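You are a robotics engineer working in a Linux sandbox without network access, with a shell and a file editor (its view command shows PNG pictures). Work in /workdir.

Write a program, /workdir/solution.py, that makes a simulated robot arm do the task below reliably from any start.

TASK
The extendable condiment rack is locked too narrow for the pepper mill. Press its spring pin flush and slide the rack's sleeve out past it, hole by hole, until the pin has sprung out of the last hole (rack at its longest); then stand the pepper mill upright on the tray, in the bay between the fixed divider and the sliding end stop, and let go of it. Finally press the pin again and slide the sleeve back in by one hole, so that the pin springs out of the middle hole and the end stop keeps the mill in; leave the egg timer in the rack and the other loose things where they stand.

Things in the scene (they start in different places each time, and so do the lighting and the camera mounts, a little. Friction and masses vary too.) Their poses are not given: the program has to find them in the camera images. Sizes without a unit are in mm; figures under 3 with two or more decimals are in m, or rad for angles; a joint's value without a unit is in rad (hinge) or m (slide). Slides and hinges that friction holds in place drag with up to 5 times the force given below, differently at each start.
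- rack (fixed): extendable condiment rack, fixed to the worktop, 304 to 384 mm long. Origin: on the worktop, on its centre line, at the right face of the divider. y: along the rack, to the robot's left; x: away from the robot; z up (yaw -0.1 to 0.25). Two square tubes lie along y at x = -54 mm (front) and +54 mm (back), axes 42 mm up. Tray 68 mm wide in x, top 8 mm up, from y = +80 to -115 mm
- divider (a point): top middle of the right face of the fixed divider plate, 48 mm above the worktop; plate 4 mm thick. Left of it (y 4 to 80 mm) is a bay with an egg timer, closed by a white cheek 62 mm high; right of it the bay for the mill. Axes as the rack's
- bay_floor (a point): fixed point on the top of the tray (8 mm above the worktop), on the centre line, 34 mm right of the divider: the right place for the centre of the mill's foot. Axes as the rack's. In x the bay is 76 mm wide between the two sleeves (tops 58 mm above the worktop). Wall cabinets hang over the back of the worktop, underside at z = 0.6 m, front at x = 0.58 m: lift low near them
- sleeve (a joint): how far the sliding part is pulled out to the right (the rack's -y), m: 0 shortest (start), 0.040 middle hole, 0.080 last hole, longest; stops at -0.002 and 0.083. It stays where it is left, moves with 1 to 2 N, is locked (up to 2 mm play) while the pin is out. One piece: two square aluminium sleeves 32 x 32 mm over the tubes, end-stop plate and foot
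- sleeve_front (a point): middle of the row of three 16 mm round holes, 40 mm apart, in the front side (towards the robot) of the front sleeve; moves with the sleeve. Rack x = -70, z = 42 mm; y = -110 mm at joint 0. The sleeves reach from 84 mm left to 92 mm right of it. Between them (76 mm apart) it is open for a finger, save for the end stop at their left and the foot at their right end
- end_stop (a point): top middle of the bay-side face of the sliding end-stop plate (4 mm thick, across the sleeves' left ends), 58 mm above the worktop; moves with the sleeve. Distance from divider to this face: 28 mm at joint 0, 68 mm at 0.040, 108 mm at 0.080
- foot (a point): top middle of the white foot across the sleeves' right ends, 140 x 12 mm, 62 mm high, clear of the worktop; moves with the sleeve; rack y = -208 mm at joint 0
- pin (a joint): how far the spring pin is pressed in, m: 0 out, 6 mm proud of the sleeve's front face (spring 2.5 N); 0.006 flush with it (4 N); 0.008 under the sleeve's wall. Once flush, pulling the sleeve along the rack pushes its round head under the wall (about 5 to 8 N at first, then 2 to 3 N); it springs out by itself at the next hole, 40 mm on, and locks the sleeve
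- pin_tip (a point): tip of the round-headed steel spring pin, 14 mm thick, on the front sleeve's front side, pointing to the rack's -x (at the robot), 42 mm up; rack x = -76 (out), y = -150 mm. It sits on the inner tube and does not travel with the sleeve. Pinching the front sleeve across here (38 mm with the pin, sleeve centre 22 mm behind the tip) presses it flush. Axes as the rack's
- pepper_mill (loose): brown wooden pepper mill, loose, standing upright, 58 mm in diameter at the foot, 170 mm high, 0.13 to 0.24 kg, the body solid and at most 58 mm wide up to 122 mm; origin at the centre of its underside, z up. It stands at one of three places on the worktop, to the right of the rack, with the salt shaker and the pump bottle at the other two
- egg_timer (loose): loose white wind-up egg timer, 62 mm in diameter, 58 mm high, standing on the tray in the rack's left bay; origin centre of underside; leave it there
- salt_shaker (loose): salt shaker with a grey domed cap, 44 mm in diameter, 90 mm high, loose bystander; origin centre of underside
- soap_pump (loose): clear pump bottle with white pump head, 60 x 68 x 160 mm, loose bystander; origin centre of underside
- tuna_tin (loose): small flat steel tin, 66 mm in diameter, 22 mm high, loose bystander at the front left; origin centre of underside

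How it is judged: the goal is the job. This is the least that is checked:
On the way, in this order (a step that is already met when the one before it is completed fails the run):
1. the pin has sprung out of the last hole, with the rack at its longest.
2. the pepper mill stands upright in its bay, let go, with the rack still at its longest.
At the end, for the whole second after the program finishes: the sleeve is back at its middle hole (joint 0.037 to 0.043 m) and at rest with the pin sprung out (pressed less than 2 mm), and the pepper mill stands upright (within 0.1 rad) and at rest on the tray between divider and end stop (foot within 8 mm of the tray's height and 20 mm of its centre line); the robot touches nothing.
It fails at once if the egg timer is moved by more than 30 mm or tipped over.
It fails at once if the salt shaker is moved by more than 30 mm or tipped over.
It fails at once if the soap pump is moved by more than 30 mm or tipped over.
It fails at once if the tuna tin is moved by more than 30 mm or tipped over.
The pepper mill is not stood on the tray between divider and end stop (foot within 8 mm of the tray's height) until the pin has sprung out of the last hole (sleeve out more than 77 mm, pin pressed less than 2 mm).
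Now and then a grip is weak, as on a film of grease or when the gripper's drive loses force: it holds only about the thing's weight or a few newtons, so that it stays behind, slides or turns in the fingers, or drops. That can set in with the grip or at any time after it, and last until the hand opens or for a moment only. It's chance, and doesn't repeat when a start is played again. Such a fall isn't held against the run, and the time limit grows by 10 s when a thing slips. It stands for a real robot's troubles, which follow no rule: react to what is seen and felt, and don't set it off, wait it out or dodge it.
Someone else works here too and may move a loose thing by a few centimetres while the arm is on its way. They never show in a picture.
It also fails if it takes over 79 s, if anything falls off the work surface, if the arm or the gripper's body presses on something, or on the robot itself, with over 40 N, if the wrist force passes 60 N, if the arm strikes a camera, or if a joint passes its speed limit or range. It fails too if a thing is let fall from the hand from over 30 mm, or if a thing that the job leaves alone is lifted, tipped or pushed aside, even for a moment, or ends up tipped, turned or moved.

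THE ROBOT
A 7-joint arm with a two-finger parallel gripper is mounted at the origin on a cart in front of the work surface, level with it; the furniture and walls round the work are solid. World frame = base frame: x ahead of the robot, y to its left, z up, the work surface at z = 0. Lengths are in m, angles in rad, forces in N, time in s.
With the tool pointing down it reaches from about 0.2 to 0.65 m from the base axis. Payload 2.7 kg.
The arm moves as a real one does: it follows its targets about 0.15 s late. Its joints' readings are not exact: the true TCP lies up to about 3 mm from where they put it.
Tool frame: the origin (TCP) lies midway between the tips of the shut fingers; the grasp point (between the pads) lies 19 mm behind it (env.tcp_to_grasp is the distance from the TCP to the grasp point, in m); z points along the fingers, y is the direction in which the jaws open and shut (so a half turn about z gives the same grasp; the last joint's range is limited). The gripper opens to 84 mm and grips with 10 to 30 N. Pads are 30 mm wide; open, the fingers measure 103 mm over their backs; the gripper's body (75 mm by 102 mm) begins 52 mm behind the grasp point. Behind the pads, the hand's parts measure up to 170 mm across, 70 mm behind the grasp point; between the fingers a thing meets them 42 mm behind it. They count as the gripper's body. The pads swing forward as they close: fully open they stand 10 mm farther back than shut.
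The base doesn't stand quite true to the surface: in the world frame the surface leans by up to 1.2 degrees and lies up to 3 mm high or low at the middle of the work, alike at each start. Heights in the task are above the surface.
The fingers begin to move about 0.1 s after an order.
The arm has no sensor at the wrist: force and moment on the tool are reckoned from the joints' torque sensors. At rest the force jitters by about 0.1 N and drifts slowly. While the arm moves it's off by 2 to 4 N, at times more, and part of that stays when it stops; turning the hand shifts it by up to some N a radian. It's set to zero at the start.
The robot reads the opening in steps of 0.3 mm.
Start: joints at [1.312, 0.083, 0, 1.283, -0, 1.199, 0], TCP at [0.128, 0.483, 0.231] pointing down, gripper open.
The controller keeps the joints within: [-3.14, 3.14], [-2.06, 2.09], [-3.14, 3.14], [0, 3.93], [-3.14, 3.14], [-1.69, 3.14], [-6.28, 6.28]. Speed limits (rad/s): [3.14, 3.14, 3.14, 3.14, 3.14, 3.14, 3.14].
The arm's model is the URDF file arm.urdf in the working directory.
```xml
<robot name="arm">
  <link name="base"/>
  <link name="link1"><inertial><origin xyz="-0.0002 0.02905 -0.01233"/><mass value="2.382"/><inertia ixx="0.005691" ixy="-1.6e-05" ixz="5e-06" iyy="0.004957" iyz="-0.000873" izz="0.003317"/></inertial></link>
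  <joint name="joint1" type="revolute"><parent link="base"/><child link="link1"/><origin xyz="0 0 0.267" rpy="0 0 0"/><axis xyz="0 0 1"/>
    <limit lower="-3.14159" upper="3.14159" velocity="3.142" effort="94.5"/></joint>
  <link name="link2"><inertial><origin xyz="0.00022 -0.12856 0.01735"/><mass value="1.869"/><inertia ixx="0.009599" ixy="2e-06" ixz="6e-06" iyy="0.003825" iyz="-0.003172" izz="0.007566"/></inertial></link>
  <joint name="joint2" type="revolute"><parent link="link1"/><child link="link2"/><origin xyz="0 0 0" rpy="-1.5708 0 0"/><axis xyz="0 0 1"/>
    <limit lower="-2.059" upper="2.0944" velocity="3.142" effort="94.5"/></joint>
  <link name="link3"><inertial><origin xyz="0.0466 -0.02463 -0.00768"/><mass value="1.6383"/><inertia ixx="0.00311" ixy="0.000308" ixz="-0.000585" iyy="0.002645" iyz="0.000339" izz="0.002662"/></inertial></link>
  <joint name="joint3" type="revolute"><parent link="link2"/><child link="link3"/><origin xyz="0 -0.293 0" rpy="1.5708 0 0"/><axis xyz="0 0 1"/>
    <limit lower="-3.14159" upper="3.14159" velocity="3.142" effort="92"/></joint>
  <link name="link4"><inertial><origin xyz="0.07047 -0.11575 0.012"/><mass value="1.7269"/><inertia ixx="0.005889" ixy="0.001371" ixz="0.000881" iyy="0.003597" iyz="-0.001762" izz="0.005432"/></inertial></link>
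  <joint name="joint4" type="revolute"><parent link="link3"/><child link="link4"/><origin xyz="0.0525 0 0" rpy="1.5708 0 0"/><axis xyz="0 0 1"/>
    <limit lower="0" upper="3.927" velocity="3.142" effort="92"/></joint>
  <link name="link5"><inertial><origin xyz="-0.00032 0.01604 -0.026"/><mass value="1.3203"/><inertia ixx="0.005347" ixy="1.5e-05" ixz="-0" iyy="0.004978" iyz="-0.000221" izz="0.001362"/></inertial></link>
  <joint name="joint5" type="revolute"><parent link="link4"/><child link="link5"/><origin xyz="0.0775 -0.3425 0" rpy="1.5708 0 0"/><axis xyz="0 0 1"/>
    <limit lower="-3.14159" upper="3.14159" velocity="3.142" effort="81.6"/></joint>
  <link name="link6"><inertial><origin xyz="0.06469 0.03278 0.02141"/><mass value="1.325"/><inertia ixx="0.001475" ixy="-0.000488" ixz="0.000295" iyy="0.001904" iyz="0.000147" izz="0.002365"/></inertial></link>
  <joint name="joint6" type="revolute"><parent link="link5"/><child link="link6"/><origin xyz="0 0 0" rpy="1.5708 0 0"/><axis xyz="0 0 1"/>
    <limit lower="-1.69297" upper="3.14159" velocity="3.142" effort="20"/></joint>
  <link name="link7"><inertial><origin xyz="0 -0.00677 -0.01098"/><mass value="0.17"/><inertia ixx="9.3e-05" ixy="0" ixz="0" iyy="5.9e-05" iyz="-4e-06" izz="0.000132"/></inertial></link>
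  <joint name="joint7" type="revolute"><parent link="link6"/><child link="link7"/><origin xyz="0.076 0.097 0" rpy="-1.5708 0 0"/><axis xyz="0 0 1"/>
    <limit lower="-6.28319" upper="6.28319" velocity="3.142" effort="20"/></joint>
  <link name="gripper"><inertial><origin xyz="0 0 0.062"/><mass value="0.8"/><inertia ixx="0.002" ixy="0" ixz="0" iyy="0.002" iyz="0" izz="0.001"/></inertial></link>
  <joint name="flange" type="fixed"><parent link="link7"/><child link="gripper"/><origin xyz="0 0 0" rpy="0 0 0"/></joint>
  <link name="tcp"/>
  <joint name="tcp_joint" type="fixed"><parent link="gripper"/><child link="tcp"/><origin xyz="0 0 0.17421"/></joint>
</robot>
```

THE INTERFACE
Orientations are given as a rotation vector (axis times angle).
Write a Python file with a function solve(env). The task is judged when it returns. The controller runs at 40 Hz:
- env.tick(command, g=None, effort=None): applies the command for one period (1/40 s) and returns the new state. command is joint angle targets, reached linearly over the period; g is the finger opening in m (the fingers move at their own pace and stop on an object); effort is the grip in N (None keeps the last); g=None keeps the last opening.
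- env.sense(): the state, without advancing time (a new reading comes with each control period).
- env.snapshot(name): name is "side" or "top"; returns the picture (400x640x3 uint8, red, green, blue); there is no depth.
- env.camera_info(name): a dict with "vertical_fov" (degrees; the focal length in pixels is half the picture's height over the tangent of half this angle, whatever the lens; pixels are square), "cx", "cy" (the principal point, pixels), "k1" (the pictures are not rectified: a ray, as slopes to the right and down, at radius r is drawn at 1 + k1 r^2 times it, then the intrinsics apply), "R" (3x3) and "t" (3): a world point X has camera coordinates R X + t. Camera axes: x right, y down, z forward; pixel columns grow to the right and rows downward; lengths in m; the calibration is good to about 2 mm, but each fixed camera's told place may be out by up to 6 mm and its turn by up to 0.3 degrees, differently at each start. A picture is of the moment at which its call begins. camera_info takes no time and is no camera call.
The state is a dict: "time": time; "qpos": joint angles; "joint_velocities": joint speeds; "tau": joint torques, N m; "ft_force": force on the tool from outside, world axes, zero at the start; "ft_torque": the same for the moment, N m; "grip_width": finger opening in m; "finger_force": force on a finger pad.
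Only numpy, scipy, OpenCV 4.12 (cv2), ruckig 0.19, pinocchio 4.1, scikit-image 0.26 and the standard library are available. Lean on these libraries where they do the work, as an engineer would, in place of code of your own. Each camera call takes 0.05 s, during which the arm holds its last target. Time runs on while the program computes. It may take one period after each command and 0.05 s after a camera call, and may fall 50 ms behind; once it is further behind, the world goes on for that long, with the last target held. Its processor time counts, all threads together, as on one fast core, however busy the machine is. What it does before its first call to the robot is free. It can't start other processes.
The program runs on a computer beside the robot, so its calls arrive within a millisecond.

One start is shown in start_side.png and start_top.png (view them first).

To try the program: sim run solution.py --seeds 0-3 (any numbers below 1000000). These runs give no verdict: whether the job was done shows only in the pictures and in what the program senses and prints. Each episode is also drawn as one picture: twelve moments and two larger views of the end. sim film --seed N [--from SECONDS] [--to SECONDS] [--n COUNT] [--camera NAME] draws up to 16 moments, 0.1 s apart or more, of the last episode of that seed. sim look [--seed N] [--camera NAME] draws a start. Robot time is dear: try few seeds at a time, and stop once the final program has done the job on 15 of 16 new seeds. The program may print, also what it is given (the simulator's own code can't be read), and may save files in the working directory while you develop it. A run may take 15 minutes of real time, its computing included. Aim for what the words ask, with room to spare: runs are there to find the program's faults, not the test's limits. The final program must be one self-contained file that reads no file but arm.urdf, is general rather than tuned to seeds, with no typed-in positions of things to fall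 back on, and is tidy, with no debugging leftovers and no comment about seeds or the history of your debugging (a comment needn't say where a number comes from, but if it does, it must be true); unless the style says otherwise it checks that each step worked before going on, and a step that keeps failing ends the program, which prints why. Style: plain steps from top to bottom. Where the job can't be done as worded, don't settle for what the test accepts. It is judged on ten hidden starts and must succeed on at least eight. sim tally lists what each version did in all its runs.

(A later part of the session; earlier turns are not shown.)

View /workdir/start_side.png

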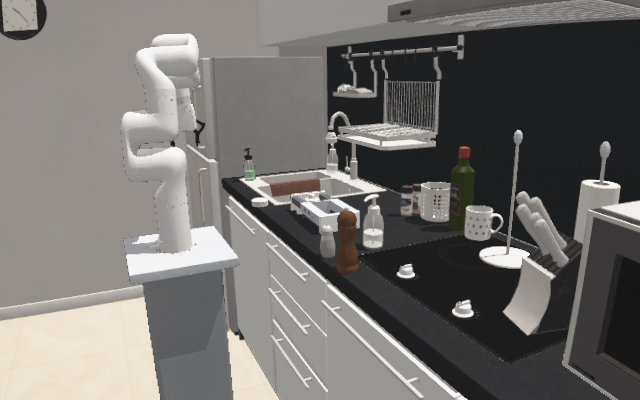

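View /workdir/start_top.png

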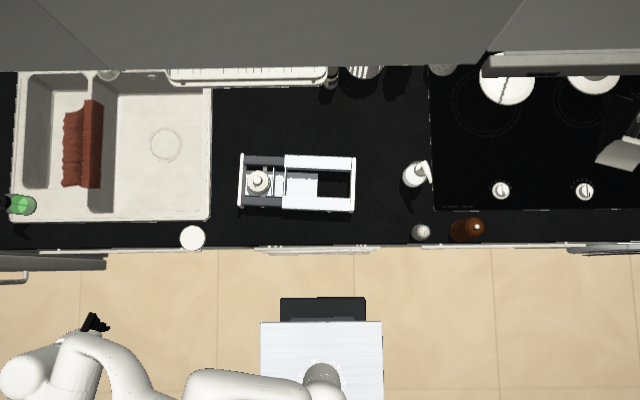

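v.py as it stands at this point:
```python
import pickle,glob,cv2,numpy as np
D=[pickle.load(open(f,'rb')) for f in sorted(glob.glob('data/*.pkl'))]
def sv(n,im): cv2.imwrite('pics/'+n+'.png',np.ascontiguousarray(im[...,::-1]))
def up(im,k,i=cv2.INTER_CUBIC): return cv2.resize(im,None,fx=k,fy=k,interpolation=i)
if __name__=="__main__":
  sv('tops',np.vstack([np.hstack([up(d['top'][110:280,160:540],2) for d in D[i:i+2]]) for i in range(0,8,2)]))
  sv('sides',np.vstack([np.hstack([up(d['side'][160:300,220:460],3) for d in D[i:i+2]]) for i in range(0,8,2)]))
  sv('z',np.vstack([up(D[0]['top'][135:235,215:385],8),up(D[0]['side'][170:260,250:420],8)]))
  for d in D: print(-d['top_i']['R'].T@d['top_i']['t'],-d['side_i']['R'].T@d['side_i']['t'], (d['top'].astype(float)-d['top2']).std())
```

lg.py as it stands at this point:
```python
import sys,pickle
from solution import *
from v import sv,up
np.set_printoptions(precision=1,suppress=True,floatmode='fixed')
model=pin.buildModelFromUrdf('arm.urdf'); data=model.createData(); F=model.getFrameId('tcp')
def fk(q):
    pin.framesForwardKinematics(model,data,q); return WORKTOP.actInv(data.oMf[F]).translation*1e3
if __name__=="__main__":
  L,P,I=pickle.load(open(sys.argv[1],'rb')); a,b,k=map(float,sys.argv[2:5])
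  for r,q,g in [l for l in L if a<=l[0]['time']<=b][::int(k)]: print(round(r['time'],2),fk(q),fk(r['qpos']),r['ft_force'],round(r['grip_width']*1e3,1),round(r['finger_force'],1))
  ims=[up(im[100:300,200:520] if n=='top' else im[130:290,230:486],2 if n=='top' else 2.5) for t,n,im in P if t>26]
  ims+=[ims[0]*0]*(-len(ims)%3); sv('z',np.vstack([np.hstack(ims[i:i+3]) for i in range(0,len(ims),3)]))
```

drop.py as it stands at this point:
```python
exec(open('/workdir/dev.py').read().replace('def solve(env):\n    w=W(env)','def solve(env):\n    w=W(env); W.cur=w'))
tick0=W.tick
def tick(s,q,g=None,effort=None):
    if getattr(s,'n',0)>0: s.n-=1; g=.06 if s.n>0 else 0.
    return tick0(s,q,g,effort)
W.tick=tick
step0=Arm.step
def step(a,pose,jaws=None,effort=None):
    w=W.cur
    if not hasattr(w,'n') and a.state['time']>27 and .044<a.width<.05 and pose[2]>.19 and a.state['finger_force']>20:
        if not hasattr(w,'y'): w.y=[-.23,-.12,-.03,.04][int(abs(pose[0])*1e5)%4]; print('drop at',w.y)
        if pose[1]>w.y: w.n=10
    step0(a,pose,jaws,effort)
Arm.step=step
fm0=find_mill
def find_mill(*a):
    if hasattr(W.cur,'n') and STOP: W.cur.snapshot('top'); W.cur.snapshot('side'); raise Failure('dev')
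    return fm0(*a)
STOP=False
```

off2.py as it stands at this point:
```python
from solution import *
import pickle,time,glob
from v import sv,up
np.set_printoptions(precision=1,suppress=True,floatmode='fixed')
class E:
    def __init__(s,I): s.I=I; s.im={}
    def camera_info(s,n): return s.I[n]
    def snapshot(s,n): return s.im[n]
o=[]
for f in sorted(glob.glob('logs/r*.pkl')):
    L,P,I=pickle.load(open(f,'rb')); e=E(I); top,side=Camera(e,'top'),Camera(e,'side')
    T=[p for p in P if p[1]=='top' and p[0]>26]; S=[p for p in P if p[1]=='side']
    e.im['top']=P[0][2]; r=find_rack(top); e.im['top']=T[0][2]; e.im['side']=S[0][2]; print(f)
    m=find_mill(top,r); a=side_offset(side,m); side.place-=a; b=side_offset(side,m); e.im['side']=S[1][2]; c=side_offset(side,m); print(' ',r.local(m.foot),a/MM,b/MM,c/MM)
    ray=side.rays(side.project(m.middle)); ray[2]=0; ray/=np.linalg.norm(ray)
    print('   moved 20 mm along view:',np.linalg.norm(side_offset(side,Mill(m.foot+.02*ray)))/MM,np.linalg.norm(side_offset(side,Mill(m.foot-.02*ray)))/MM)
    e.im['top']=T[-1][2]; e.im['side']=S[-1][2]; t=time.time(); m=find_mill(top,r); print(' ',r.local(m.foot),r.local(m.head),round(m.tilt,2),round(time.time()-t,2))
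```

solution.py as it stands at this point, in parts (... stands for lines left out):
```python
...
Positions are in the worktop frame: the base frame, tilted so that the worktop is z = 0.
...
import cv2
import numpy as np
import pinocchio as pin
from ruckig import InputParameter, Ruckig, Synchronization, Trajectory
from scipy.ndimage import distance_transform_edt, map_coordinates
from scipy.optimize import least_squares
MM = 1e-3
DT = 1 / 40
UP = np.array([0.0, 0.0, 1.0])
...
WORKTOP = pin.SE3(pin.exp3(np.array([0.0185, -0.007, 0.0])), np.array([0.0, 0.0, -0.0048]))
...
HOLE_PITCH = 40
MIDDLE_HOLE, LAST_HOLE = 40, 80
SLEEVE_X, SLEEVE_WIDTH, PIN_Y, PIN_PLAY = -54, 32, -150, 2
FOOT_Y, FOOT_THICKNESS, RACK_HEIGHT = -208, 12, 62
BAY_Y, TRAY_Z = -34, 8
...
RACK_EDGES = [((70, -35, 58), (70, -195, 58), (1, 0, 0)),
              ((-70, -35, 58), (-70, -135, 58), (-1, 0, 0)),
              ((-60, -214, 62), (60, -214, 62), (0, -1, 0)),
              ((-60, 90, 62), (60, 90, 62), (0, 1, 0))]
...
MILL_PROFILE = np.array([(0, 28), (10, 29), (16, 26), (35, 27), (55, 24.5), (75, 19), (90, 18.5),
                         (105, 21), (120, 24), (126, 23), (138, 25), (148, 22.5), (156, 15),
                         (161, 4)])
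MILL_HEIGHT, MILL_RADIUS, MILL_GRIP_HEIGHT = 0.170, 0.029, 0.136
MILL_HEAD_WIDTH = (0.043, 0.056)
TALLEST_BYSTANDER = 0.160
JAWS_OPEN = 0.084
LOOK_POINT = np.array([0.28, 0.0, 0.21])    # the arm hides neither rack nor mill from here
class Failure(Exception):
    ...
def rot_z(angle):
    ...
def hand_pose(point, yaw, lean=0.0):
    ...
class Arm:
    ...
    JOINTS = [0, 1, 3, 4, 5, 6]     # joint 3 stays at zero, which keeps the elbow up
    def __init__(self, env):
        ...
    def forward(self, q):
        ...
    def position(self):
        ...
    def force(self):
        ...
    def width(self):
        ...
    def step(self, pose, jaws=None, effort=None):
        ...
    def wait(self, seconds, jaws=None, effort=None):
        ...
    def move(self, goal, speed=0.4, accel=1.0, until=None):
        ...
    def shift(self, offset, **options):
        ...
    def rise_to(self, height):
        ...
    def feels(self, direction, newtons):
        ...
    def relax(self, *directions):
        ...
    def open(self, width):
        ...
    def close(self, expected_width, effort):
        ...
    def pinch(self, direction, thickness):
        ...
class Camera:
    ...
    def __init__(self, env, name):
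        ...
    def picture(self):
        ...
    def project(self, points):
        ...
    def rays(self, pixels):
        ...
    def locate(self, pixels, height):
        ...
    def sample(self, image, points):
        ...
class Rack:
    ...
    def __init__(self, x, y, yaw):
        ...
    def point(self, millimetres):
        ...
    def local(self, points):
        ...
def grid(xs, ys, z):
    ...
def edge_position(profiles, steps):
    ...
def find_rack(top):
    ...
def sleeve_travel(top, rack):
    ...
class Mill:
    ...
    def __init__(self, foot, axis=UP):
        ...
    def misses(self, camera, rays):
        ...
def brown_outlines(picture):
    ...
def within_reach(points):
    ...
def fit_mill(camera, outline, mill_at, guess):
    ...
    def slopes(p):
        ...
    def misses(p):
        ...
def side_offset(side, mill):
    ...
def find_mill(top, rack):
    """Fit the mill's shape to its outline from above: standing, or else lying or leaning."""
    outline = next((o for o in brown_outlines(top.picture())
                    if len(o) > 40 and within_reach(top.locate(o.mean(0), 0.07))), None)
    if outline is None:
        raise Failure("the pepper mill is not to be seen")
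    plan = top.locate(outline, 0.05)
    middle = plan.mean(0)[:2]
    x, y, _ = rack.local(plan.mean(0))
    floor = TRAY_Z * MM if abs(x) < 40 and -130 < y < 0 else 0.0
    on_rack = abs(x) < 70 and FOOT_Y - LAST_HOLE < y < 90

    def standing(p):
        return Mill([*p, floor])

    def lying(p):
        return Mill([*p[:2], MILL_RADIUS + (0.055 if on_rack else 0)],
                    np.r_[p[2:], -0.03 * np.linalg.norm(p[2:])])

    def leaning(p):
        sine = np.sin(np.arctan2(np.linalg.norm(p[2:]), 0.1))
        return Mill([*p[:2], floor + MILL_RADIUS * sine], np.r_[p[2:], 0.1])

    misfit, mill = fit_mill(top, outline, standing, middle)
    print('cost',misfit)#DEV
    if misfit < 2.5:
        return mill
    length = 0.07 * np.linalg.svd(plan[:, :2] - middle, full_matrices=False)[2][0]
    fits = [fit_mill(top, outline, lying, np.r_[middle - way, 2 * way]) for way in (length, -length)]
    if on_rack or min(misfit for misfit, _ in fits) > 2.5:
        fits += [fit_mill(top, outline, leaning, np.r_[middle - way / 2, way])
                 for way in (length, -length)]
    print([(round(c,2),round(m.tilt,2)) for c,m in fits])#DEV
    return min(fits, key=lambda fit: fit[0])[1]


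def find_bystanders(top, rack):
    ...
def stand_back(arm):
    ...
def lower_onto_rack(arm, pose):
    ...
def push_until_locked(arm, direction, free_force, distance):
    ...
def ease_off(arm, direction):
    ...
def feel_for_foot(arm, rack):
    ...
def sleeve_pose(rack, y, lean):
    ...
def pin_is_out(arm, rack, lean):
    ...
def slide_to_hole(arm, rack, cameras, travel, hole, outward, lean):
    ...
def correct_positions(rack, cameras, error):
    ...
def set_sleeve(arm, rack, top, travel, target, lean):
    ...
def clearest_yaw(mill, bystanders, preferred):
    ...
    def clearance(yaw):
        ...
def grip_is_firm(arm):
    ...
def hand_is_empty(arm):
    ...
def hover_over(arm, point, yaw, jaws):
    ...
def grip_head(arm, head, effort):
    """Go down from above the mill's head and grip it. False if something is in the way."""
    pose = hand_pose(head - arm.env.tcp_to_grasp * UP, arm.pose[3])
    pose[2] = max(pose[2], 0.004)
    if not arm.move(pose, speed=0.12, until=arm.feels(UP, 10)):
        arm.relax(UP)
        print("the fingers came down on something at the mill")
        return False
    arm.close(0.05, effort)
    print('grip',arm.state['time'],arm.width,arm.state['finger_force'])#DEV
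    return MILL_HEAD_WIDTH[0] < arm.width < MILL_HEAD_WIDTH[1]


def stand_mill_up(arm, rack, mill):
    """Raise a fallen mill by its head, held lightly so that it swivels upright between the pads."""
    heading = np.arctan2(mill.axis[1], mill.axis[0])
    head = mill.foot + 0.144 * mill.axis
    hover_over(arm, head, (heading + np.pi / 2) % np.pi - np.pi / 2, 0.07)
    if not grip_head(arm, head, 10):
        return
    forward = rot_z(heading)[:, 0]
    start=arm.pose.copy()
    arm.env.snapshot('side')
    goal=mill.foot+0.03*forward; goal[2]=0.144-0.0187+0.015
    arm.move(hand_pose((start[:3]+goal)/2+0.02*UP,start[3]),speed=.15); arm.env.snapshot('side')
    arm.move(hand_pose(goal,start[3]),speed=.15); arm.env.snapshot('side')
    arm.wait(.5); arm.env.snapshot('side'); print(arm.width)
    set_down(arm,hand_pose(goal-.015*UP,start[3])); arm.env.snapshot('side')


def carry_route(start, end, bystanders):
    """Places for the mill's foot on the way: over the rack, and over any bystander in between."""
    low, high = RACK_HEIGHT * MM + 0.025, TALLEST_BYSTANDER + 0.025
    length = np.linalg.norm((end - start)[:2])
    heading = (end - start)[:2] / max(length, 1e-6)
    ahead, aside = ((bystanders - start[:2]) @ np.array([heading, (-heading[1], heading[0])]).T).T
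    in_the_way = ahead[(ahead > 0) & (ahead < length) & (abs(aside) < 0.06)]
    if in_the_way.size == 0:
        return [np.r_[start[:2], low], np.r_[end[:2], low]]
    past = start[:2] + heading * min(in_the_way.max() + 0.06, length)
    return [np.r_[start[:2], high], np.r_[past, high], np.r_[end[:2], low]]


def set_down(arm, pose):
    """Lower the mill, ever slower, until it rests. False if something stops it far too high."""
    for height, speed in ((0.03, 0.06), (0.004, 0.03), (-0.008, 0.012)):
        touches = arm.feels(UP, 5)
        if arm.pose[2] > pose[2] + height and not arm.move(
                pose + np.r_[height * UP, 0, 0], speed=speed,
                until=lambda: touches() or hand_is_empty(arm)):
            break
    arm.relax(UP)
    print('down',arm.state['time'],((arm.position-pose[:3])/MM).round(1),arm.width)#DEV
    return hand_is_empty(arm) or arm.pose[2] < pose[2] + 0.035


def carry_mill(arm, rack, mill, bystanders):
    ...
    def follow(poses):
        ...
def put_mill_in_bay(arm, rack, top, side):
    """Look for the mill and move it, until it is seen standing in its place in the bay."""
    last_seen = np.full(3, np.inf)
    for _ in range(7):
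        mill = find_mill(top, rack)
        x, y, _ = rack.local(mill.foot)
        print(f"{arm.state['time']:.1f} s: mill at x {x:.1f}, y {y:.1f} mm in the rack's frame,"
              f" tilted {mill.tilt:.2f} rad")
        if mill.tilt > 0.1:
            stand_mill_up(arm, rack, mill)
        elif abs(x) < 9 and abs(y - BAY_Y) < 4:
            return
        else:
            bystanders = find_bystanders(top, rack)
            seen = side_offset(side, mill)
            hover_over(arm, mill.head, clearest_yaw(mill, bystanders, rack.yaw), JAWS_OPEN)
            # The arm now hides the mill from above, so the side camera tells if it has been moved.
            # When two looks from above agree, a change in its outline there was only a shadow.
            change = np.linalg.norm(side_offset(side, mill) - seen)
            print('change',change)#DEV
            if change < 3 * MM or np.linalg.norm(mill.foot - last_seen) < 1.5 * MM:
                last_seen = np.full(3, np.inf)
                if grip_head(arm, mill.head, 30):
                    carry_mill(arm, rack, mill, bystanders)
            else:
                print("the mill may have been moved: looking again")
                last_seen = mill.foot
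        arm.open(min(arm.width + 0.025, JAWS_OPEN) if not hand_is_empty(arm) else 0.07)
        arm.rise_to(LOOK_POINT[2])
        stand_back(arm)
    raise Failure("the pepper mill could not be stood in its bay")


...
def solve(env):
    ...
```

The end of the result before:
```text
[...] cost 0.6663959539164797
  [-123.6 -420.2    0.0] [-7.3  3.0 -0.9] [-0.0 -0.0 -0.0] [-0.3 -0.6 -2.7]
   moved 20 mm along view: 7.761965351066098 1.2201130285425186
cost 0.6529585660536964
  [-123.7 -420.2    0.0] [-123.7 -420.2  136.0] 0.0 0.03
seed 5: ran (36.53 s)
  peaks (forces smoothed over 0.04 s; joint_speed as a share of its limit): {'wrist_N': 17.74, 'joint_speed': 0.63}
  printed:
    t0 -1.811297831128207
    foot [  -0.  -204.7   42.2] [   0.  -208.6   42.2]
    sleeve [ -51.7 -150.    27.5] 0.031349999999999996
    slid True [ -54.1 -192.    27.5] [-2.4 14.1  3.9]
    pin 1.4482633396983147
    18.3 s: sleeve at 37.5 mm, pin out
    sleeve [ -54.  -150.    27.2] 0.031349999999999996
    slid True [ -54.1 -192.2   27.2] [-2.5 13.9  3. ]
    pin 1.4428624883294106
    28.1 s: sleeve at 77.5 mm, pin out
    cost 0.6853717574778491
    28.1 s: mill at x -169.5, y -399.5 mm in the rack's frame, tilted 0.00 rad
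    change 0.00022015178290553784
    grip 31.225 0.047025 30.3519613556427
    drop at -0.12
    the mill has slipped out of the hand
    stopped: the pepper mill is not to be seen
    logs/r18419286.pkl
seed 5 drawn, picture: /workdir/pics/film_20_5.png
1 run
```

```bash
cd /workdir; sim film --seed 5 --from 32.2 --to 35.2 --n 12 --camera top
```

View /workdir/pics/film_20_5.png

```text
picture: /workdir/pics/part_0_5.png
```

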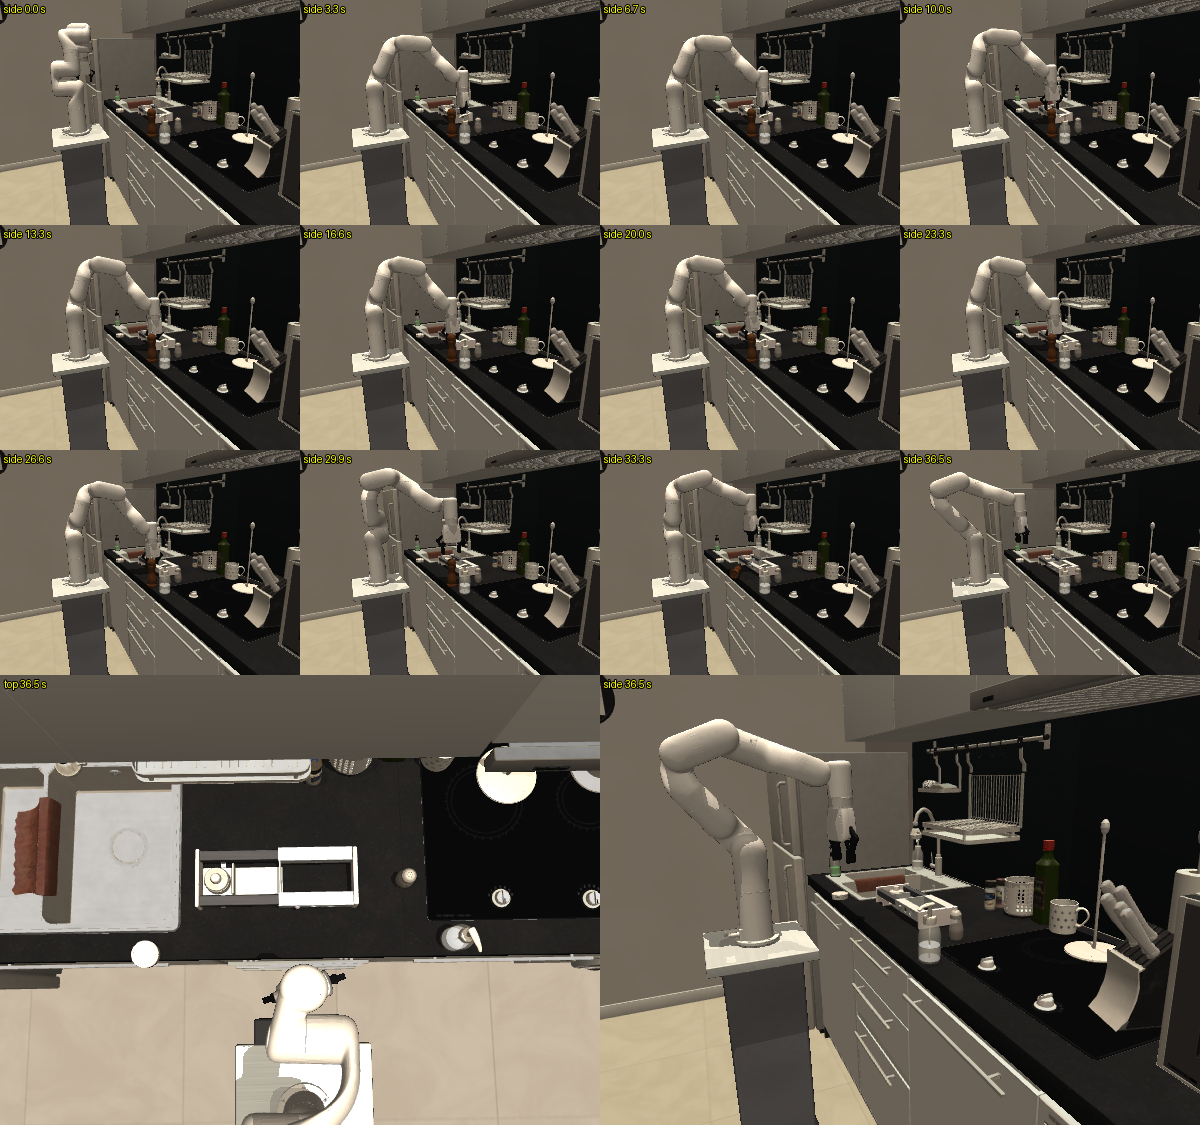

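```bash
cd /workdir; cat > lay.py <<'E'
exec(open('/workdir/dev.py').read())
def solve0(env):
    arm=Arm(env); top,side=Camera(env,'top'),Camera(env,'side'); rack=find_rack(top)
    arm.move(hand_pose(LOOK_POINT,0),speed=.5); m=find_mill(top,rack)
    hover_over(arm,m.head,0,.084); grip_head(arm,m.head+.008*UP,10)
    arm.shift(.02*UP); f=np.array([.43,-.135,0]); arm.move(hand_pose(f+.145*UP,0),speed=.2); arm.shift(-.02*UP,speed=.05)
    for a in np.linspace(0,1.57,80):
        arm.step(hand_pose(f+[.029-.029*np.cos(a)+.144*np.sin(a),0,.029*np.sin(a)+.144*np.cos(a)-.0187],0))
    arm.wait(.3); env.snapshot('side'); arm.wait(.3,.052); arm.open(.07); stand_back(arm); arm.wait(.5)
    m=find_mill(top,rack); print(m.foot,m.head,m.tilt)
    stand_mill_up(arm,rack,m); arm.open(.07); arm.rise_to(.21); stand_back(arm); env.snapshot('side')
    m=find_mill(top,rack); print(m.foot,m.head,m.tilt)
E
cat > sh.py <<'E'
import sys,pickle,glob,os,numpy as np
from v import sv,up
f=max(glob.glob('logs/r*.pkl'),key=os.path.getmtime) if len(sys.argv)<3 else sys.argv[2]
L,P,I=pickle.load(open(f,'rb'))
ims=[up(im[100:300,200:520] if n=='top' else im[130:290,230:486],1.6 if n=='top' else 2) for t,n,im in P if t>float(sys.argv[1])]
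ims+=[ims[0]*0]*(-len(ims)%3); sv('z',np.vstack([np.hstack(ims[i:i+3]) for i in range(0,len(ims),3)]))
E
sim run lay.py --seeds 6; python sh.py 4
```

View /workdir/pics/z.png

```text
seed 6: ran (20.62 s, 0.4 s of it while the program computed)
  peaks (forces smoothed over 0.04 s; joint_speed as a share of its limit): {'wrist_N': 28.96, 'joint_speed': 0.69}
  printed:
    cost 0.4388689038122425
    grip 4.675 0.04731 10.465778507896175
    cost 19.579902795934437
    [(np.float64(2.58), np.float64(1.6)), (np.float64(1.78), np.float64(1.6)), (np.float64(2.13), np.float64(1.29)), (np.float64(1.34), np.float64(0.9))]
    [ 0.47485646 -0.14233589  0.02279525] [ 0.5808154  -0.12816866  0.1068666 ] 0.9043816945023477
    grip 16.3333 0.0 0.0
    cost 19.593858363211684
    [(np.float64(2.59), np.float64(1.6)), (np.float64(1.79), np.float64(1.6)), (np.float64(2.15), np.float64(1.28)), (np.float64(1.36), np.float64(0.91))]
    [ 0.47487655 -0.14239233  0.02283017] [ 0.58097172 -0.12800961  0.10669287] 0.9063320228518269
    logs/r18501394.pkl
seed 6 drawn, picture: /workdir/pics/film_21_6.png
1 run
```

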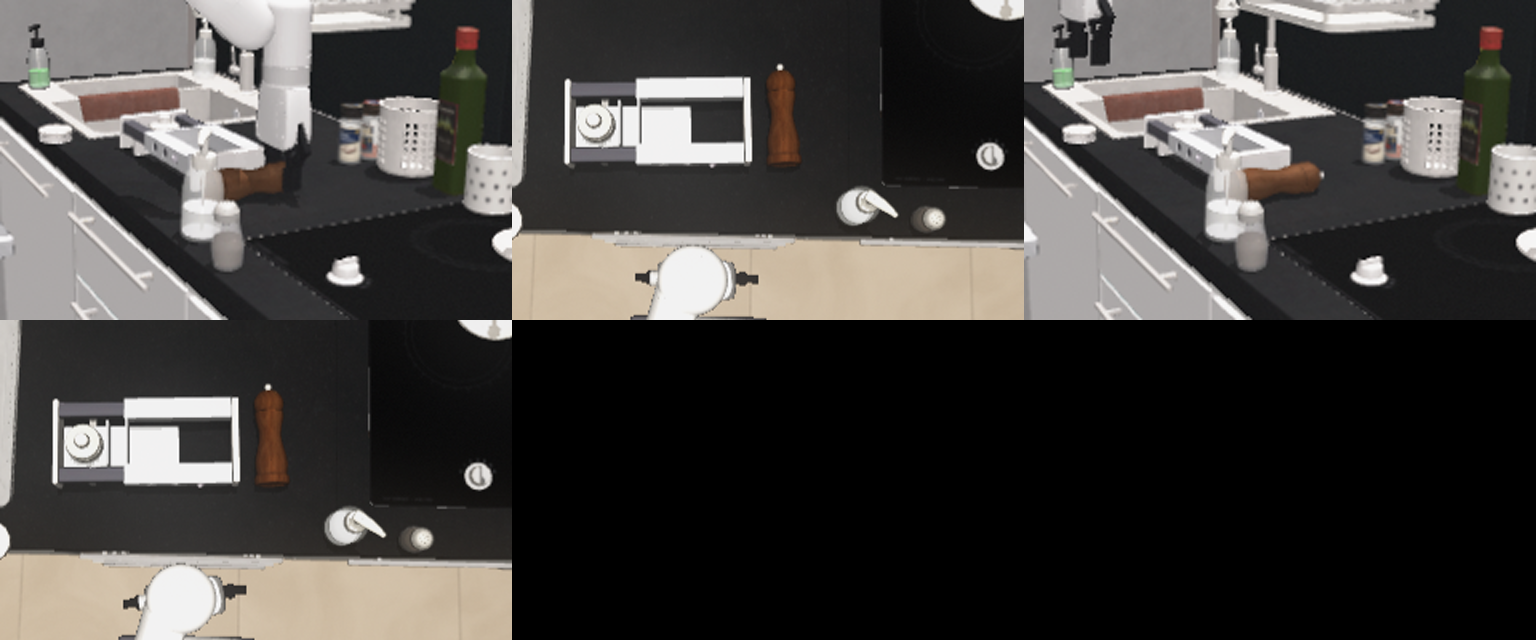

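```bash
cd /workdir; echo "LAST_HOLE=0" >> lay.py; sim run lay.py --seeds 6; python sh.py 12
```

View /workdir/pics/z.png

```text
seed 6: ran (24.01 s, 0.06 s of it while the program computed)
  peaks (forces smoothed over 0.04 s; joint_speed as a share of its limit): {'wrist_N': 22.13, 'joint_speed': 0.7}
  printed:
    cost 0.4388689038122425
    grip 4.675 0.04731 10.464887159178033
    cost 19.575795492836246
    [(np.float64(2.13), np.float64(1.6)), (np.float64(0.74), np.float64(1.6))]
    [ 0.46920398 -0.14385444  0.029     ] [ 0.60505423 -0.13894736  0.02492183] 1.6007873316517744
    grip 16.225 0.047595 10.285348491496507
    0.04731
    down 20.4 [-0.4  0.1 -8.3] 0.04731
    cost 21.73116672109813
    [(np.float64(2.19), np.float64(1.6)), (np.float64(0.69), np.float64(1.6))]
    [ 0.40694179 -0.15864195  0.029     ] [ 0.54164568 -0.14036     0.02492183] 1.6007873316517744
    logs/r18576635.pkl
seed 6 drawn, picture: /workdir/pics/film_22_6.png
1 run
```

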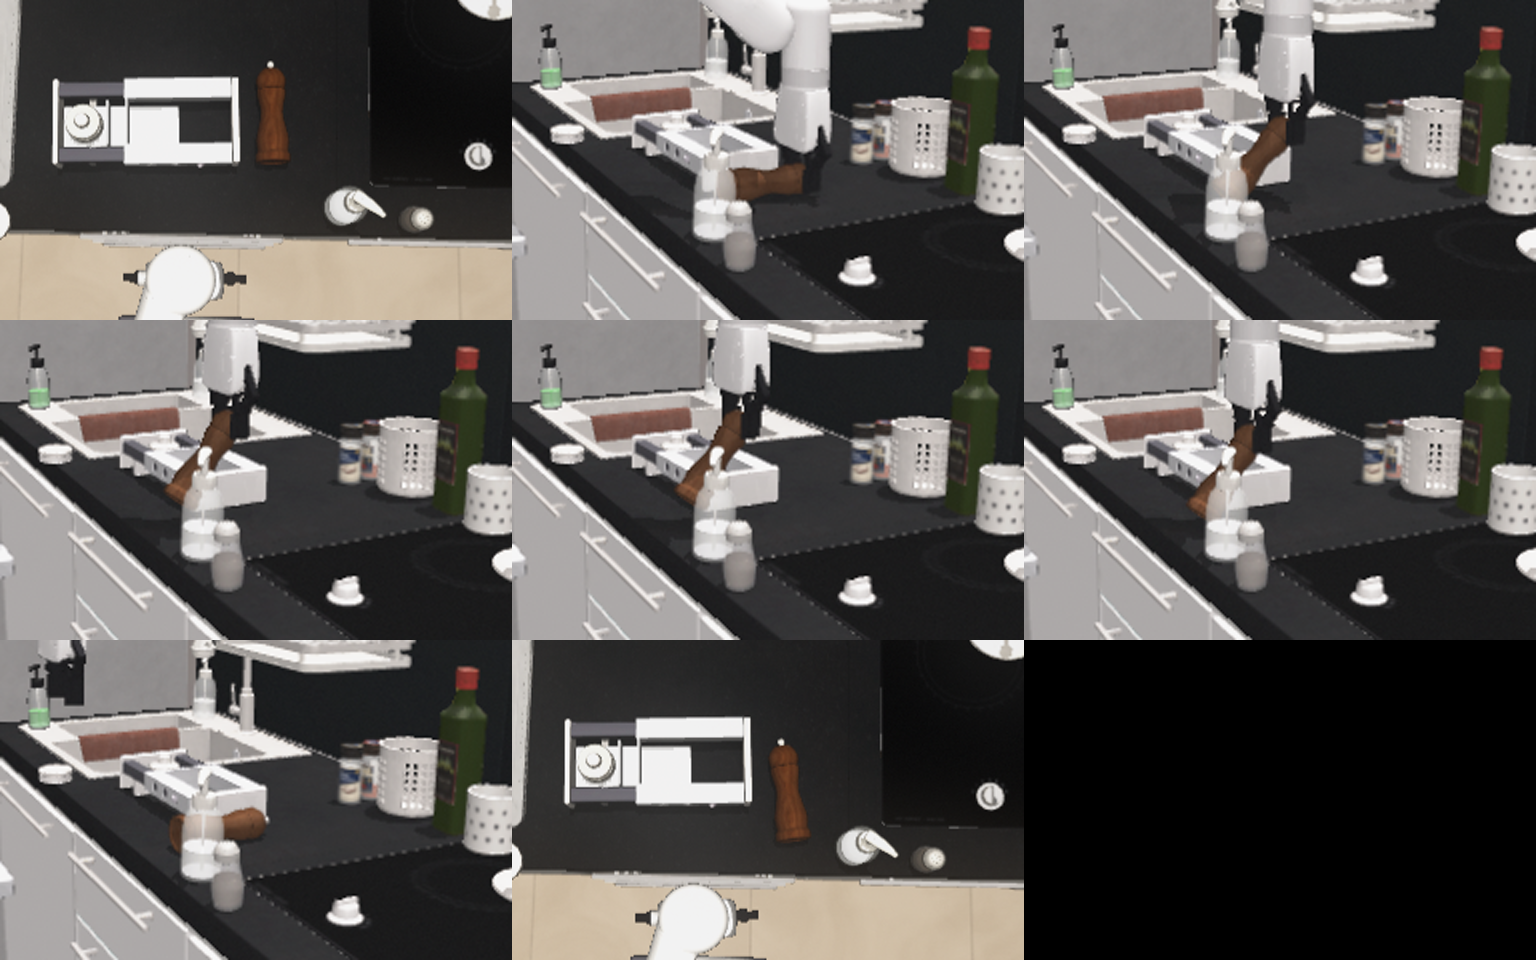

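```bash
cd /workdir; python - <<'E'
s=open('solution.py').read()
a=s.index("def stand_mill_up"); b=s.index("def carry_route")
s=s[:a]+'''def stand_mill_up(arm, mill):
    """Tip a fallen mill up about the rim of its foot, while its head swivels between the pads."""
    if mill.foot[2] > RACK_HEIGHT * MM:
        raise Failure("the pepper mill has fallen on top of the rack")
    heading = np.arctan2(mill.axis[1], mill.axis[0])
    forward, hinge, _ = rot_z(heading).T
    head = mill.foot + 0.144 * mill.axis
    rim = mill.foot + MILL_RADIUS * np.cross(hinge, mill.axis)
    hover_over(arm, head, (heading + np.pi / 2) % np.pi - np.pi / 2, 0.07)
    if not grip_head(arm, head, 10):
        return
    # A lying mill is also drawn forward, so that it ends on ground that it covered before.
    draw = 2 * MILL_RADIUS * forward * (mill.tilt > 1.3)
    start, jaws = arm.pose, arm.width - 1.5 * MM
    for share in (1 - np.cos(np.linspace(0, np.pi, 110))) / 2:
        swung = rim + pin.exp3(-share * mill.tilt * hinge) @ (head - rim)
        jaws += 0.01 * MM * (arm.state["finger_force"] - 4.5)
        arm.step(start + np.r_[swung - head + min(2 * share, 1) * draw, 0, 0], jaws)
        if int(share*1000)%9==0: print(round(share,2),jaws,arm.width,arm.state['finger_force'])#DEV
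    arm.wait(0.2)
    arm.env.snapshot('side')#DEV


'''+s[b:]
s=s.replace("stand_mill_up(arm, rack, mill)","stand_mill_up(arm, mill)")
s=s.replace("if on_rack or min(misfit for misfit, _ in fits) > 2.5:","if on_rack or min(misfit for misfit, _ in fits) > 2.0:")
open('solution.py','w').write(s)
E
sed -i 's/stand_mill_up(arm,rack,m)/stand_mill_up(arm,m)/' lay.py;  sim run lay.py --seeds 6; python sh.py 12
```

View /workdir/pics/z.png

```text
seed 6: ran (19.58 s, 0.13 s of it while the program computed)
  peaks (forces smoothed over 0.04 s; joint_speed as a share of its limit): {'wrist_N': 28.96, 'joint_speed': 0.69}
  printed:
    cost 0.4388689038122425
    grip 4.675 0.04731 10.465778507896175
    cost 19.579902795934437
    [(np.float64(2.19), np.float64(1.6)), (np.float64(0.83), np.float64(1.6))]
    [ 0.46594433 -0.14229928  0.029     ] [ 0.60171206 -0.13548072  0.02492183] 1.6007873316517744
    the fingers came down on something at the mill
    cost 19.418572840329677
    [(np.float64(2.2), np.float64(1.6)), (np.float64(0.84), np.float64(1.6))]
    [ 0.46594842 -0.14227772  0.029     ] [ 0.60172066 -0.13554978  0.02492183] 1.6007873316517744
    logs/r18653354.pkl
seed 6 drawn, picture: /workdir/pics/film_23_6.png
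1 run
```

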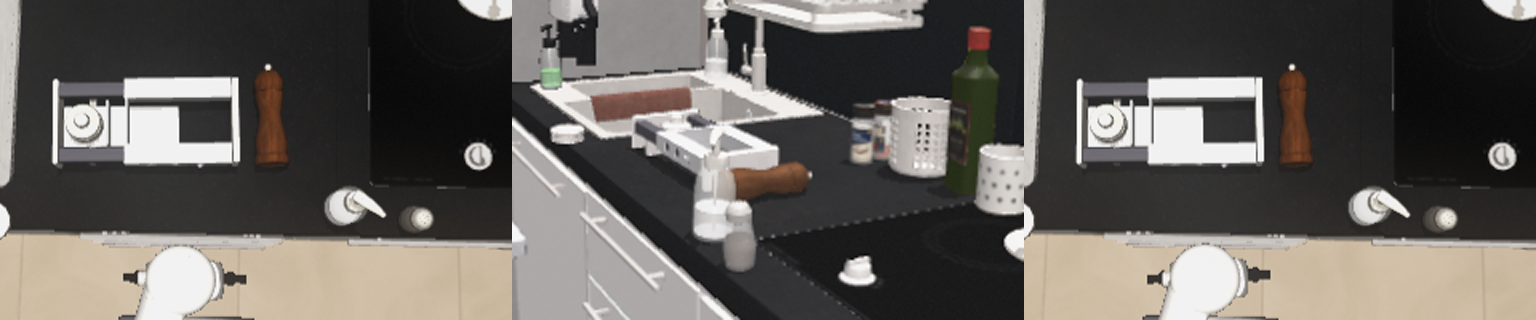

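```bash
cd /workdir; python lg.py logs/r18653354.pkl 15.3 16.2 3; python - <<'E'
s=open('solution.py').read()
a='''        arm.relax(UP)
        print("the fingers came down on something at the mill")
        return False
'''
assert a in s
s=s.replace(a,'''        arm.relax(UP)
        arm.shift(0.002 * UP)
        if arm.pose[2] > pose[2] + 0.014:
            print("the fingers came down on something at the mill")
            return False
''')
open('solution.py','w').write(s)
E
sed -i 's/-.135,0\]/-.15,0]/' lay.py;  sim run lay.py --seeds 6; python sh.py 12
```

View /workdir/pics/z.png

```text
15.3 [ 609.7 -135.1   20.7] [ 609.8 -135.1   37.9] [ 3.0 -5.9  0.9] 70.1 0.0
15.38 [ 609.7 -135.1   12.3] [ 609.8 -135.1   29.0] [ 3.6 -4.4  1.9] 70.1 0.0
15.45 [ 609.7 -135.1    7.1] [ 609.7 -135.1   20.1] [ 2.8 -5.0  0.4] 70.1 0.0
15.53 [ 609.7 -135.1    6.0] [ 609.4 -135.0   12.6] [ 2.2 -5.4  0.8] 70.1 0.0
15.6 [ 609.7 -135.1    6.0] [ 609.6 -135.1    8.7] [-3.3 -7.1 14.7] 70.1 5.8
15.68 [ 609.7 -135.1    8.7] [ 610.2 -135.8    8.6] [-0.0 -5.6  7.1] 70.1 2.4
15.75 [ 609.7 -135.1    8.7] [ 610.1 -135.8    9.0] [ 1.3 -5.1  2.6] 70.1 1.0
15.82 [ 609.7 -135.1    8.9] [ 610.0 -135.8    9.1] [ 2.5 -5.3  1.3] 70.1 0.7
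15.9 [ 609.7 -135.1   11.3] [ 609.9 -135.8    9.2] [ 3.1 -5.3  0.5] 70.1 0.5
15.97 [ 609.7 -135.1   18.8] [ 609.6 -135.6    9.9] [ 2.6 -4.8 -0.5] 70.1 0.0
16.05 [ 609.7 -135.1   31.9] [ 609.1 -135.2   13.3] [ 1.9 -4.7 -1.2] 70.1 0.0
16.12 [ 609.7 -135.1   50.7] [ 608.8 -134.9   21.3] [ 1.9 -5.1 -0.5] 70.1 0.0
16.2 [ 609.7 -135.1   75.0] [ 608.7 -134.8   34.7] [ 2.7 -5.7 -2.2] 70.1 0.0
seed 6: ran (22.62 s)
  peaks (forces smoothed over 0.04 s; joint_speed as a share of its limit): {'wrist_N': 19.64, 'joint_speed': 0.69}
  printed:
    cost 0.4388689038122425
    grip 4.675 0.04731 10.465778507896175
    cost 19.818972940415144
    [(np.float64(2.12), np.float64(1.6)), (np.float64(0.77), np.float64(1.6))]
    [ 0.46455255 -0.15924688  0.029     ] [ 0.60004254 -0.14820925  0.02492183] 1.6007873316517744
    grip 16.15 0.04788 10.315053897793405
    0.0 0.04643815053897793 0.04788 10.314646697952412
    0.0 0.046496297005957456 0.04788 10.31427389010787
    0.0 0.04655443974485853 0.04788 10.314317032461986
    0.2 0.048187139394523106 0.048165 5.94584991587908
    0.3 0.04822640601366306 0.048165 4.397880783035362
    0.38 0.0482184842546789 0.048165 4.356260483218648
    0.62 0.04820078533353885 0.048165 4.744014286970923
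    0.7 0.04822916607660867 0.048165 5.101170812777127
    0.8 0.048247439055315235 0.048165 4.270156209770448
    1.0 0.04814975544929523 0.048165 4.131264011703024
    1.0 0.048146068089412256 0.048165 4.130836896219989
    cost 0.45722419284614
    [ 0.50457748 -0.1555219   0.        ] [ 0.50457748 -0.1555219   0.136     ] 0.0
    logs/r18728750.pkl
seed 6 drawn, picture: /workdir/pics/film_24_6.png
1 run
Traceback (most recent call last):
  File "/workdir/lg.py", line 12, in <module>
    ims+=[ims[0]*0]*(-len(ims)%3); sv('z',np.vstack([np.hstack(ims[i:i+3]) for i in range(0,len(ims),3)]))
          ~~~^^^
IndexError: list index out of range
```

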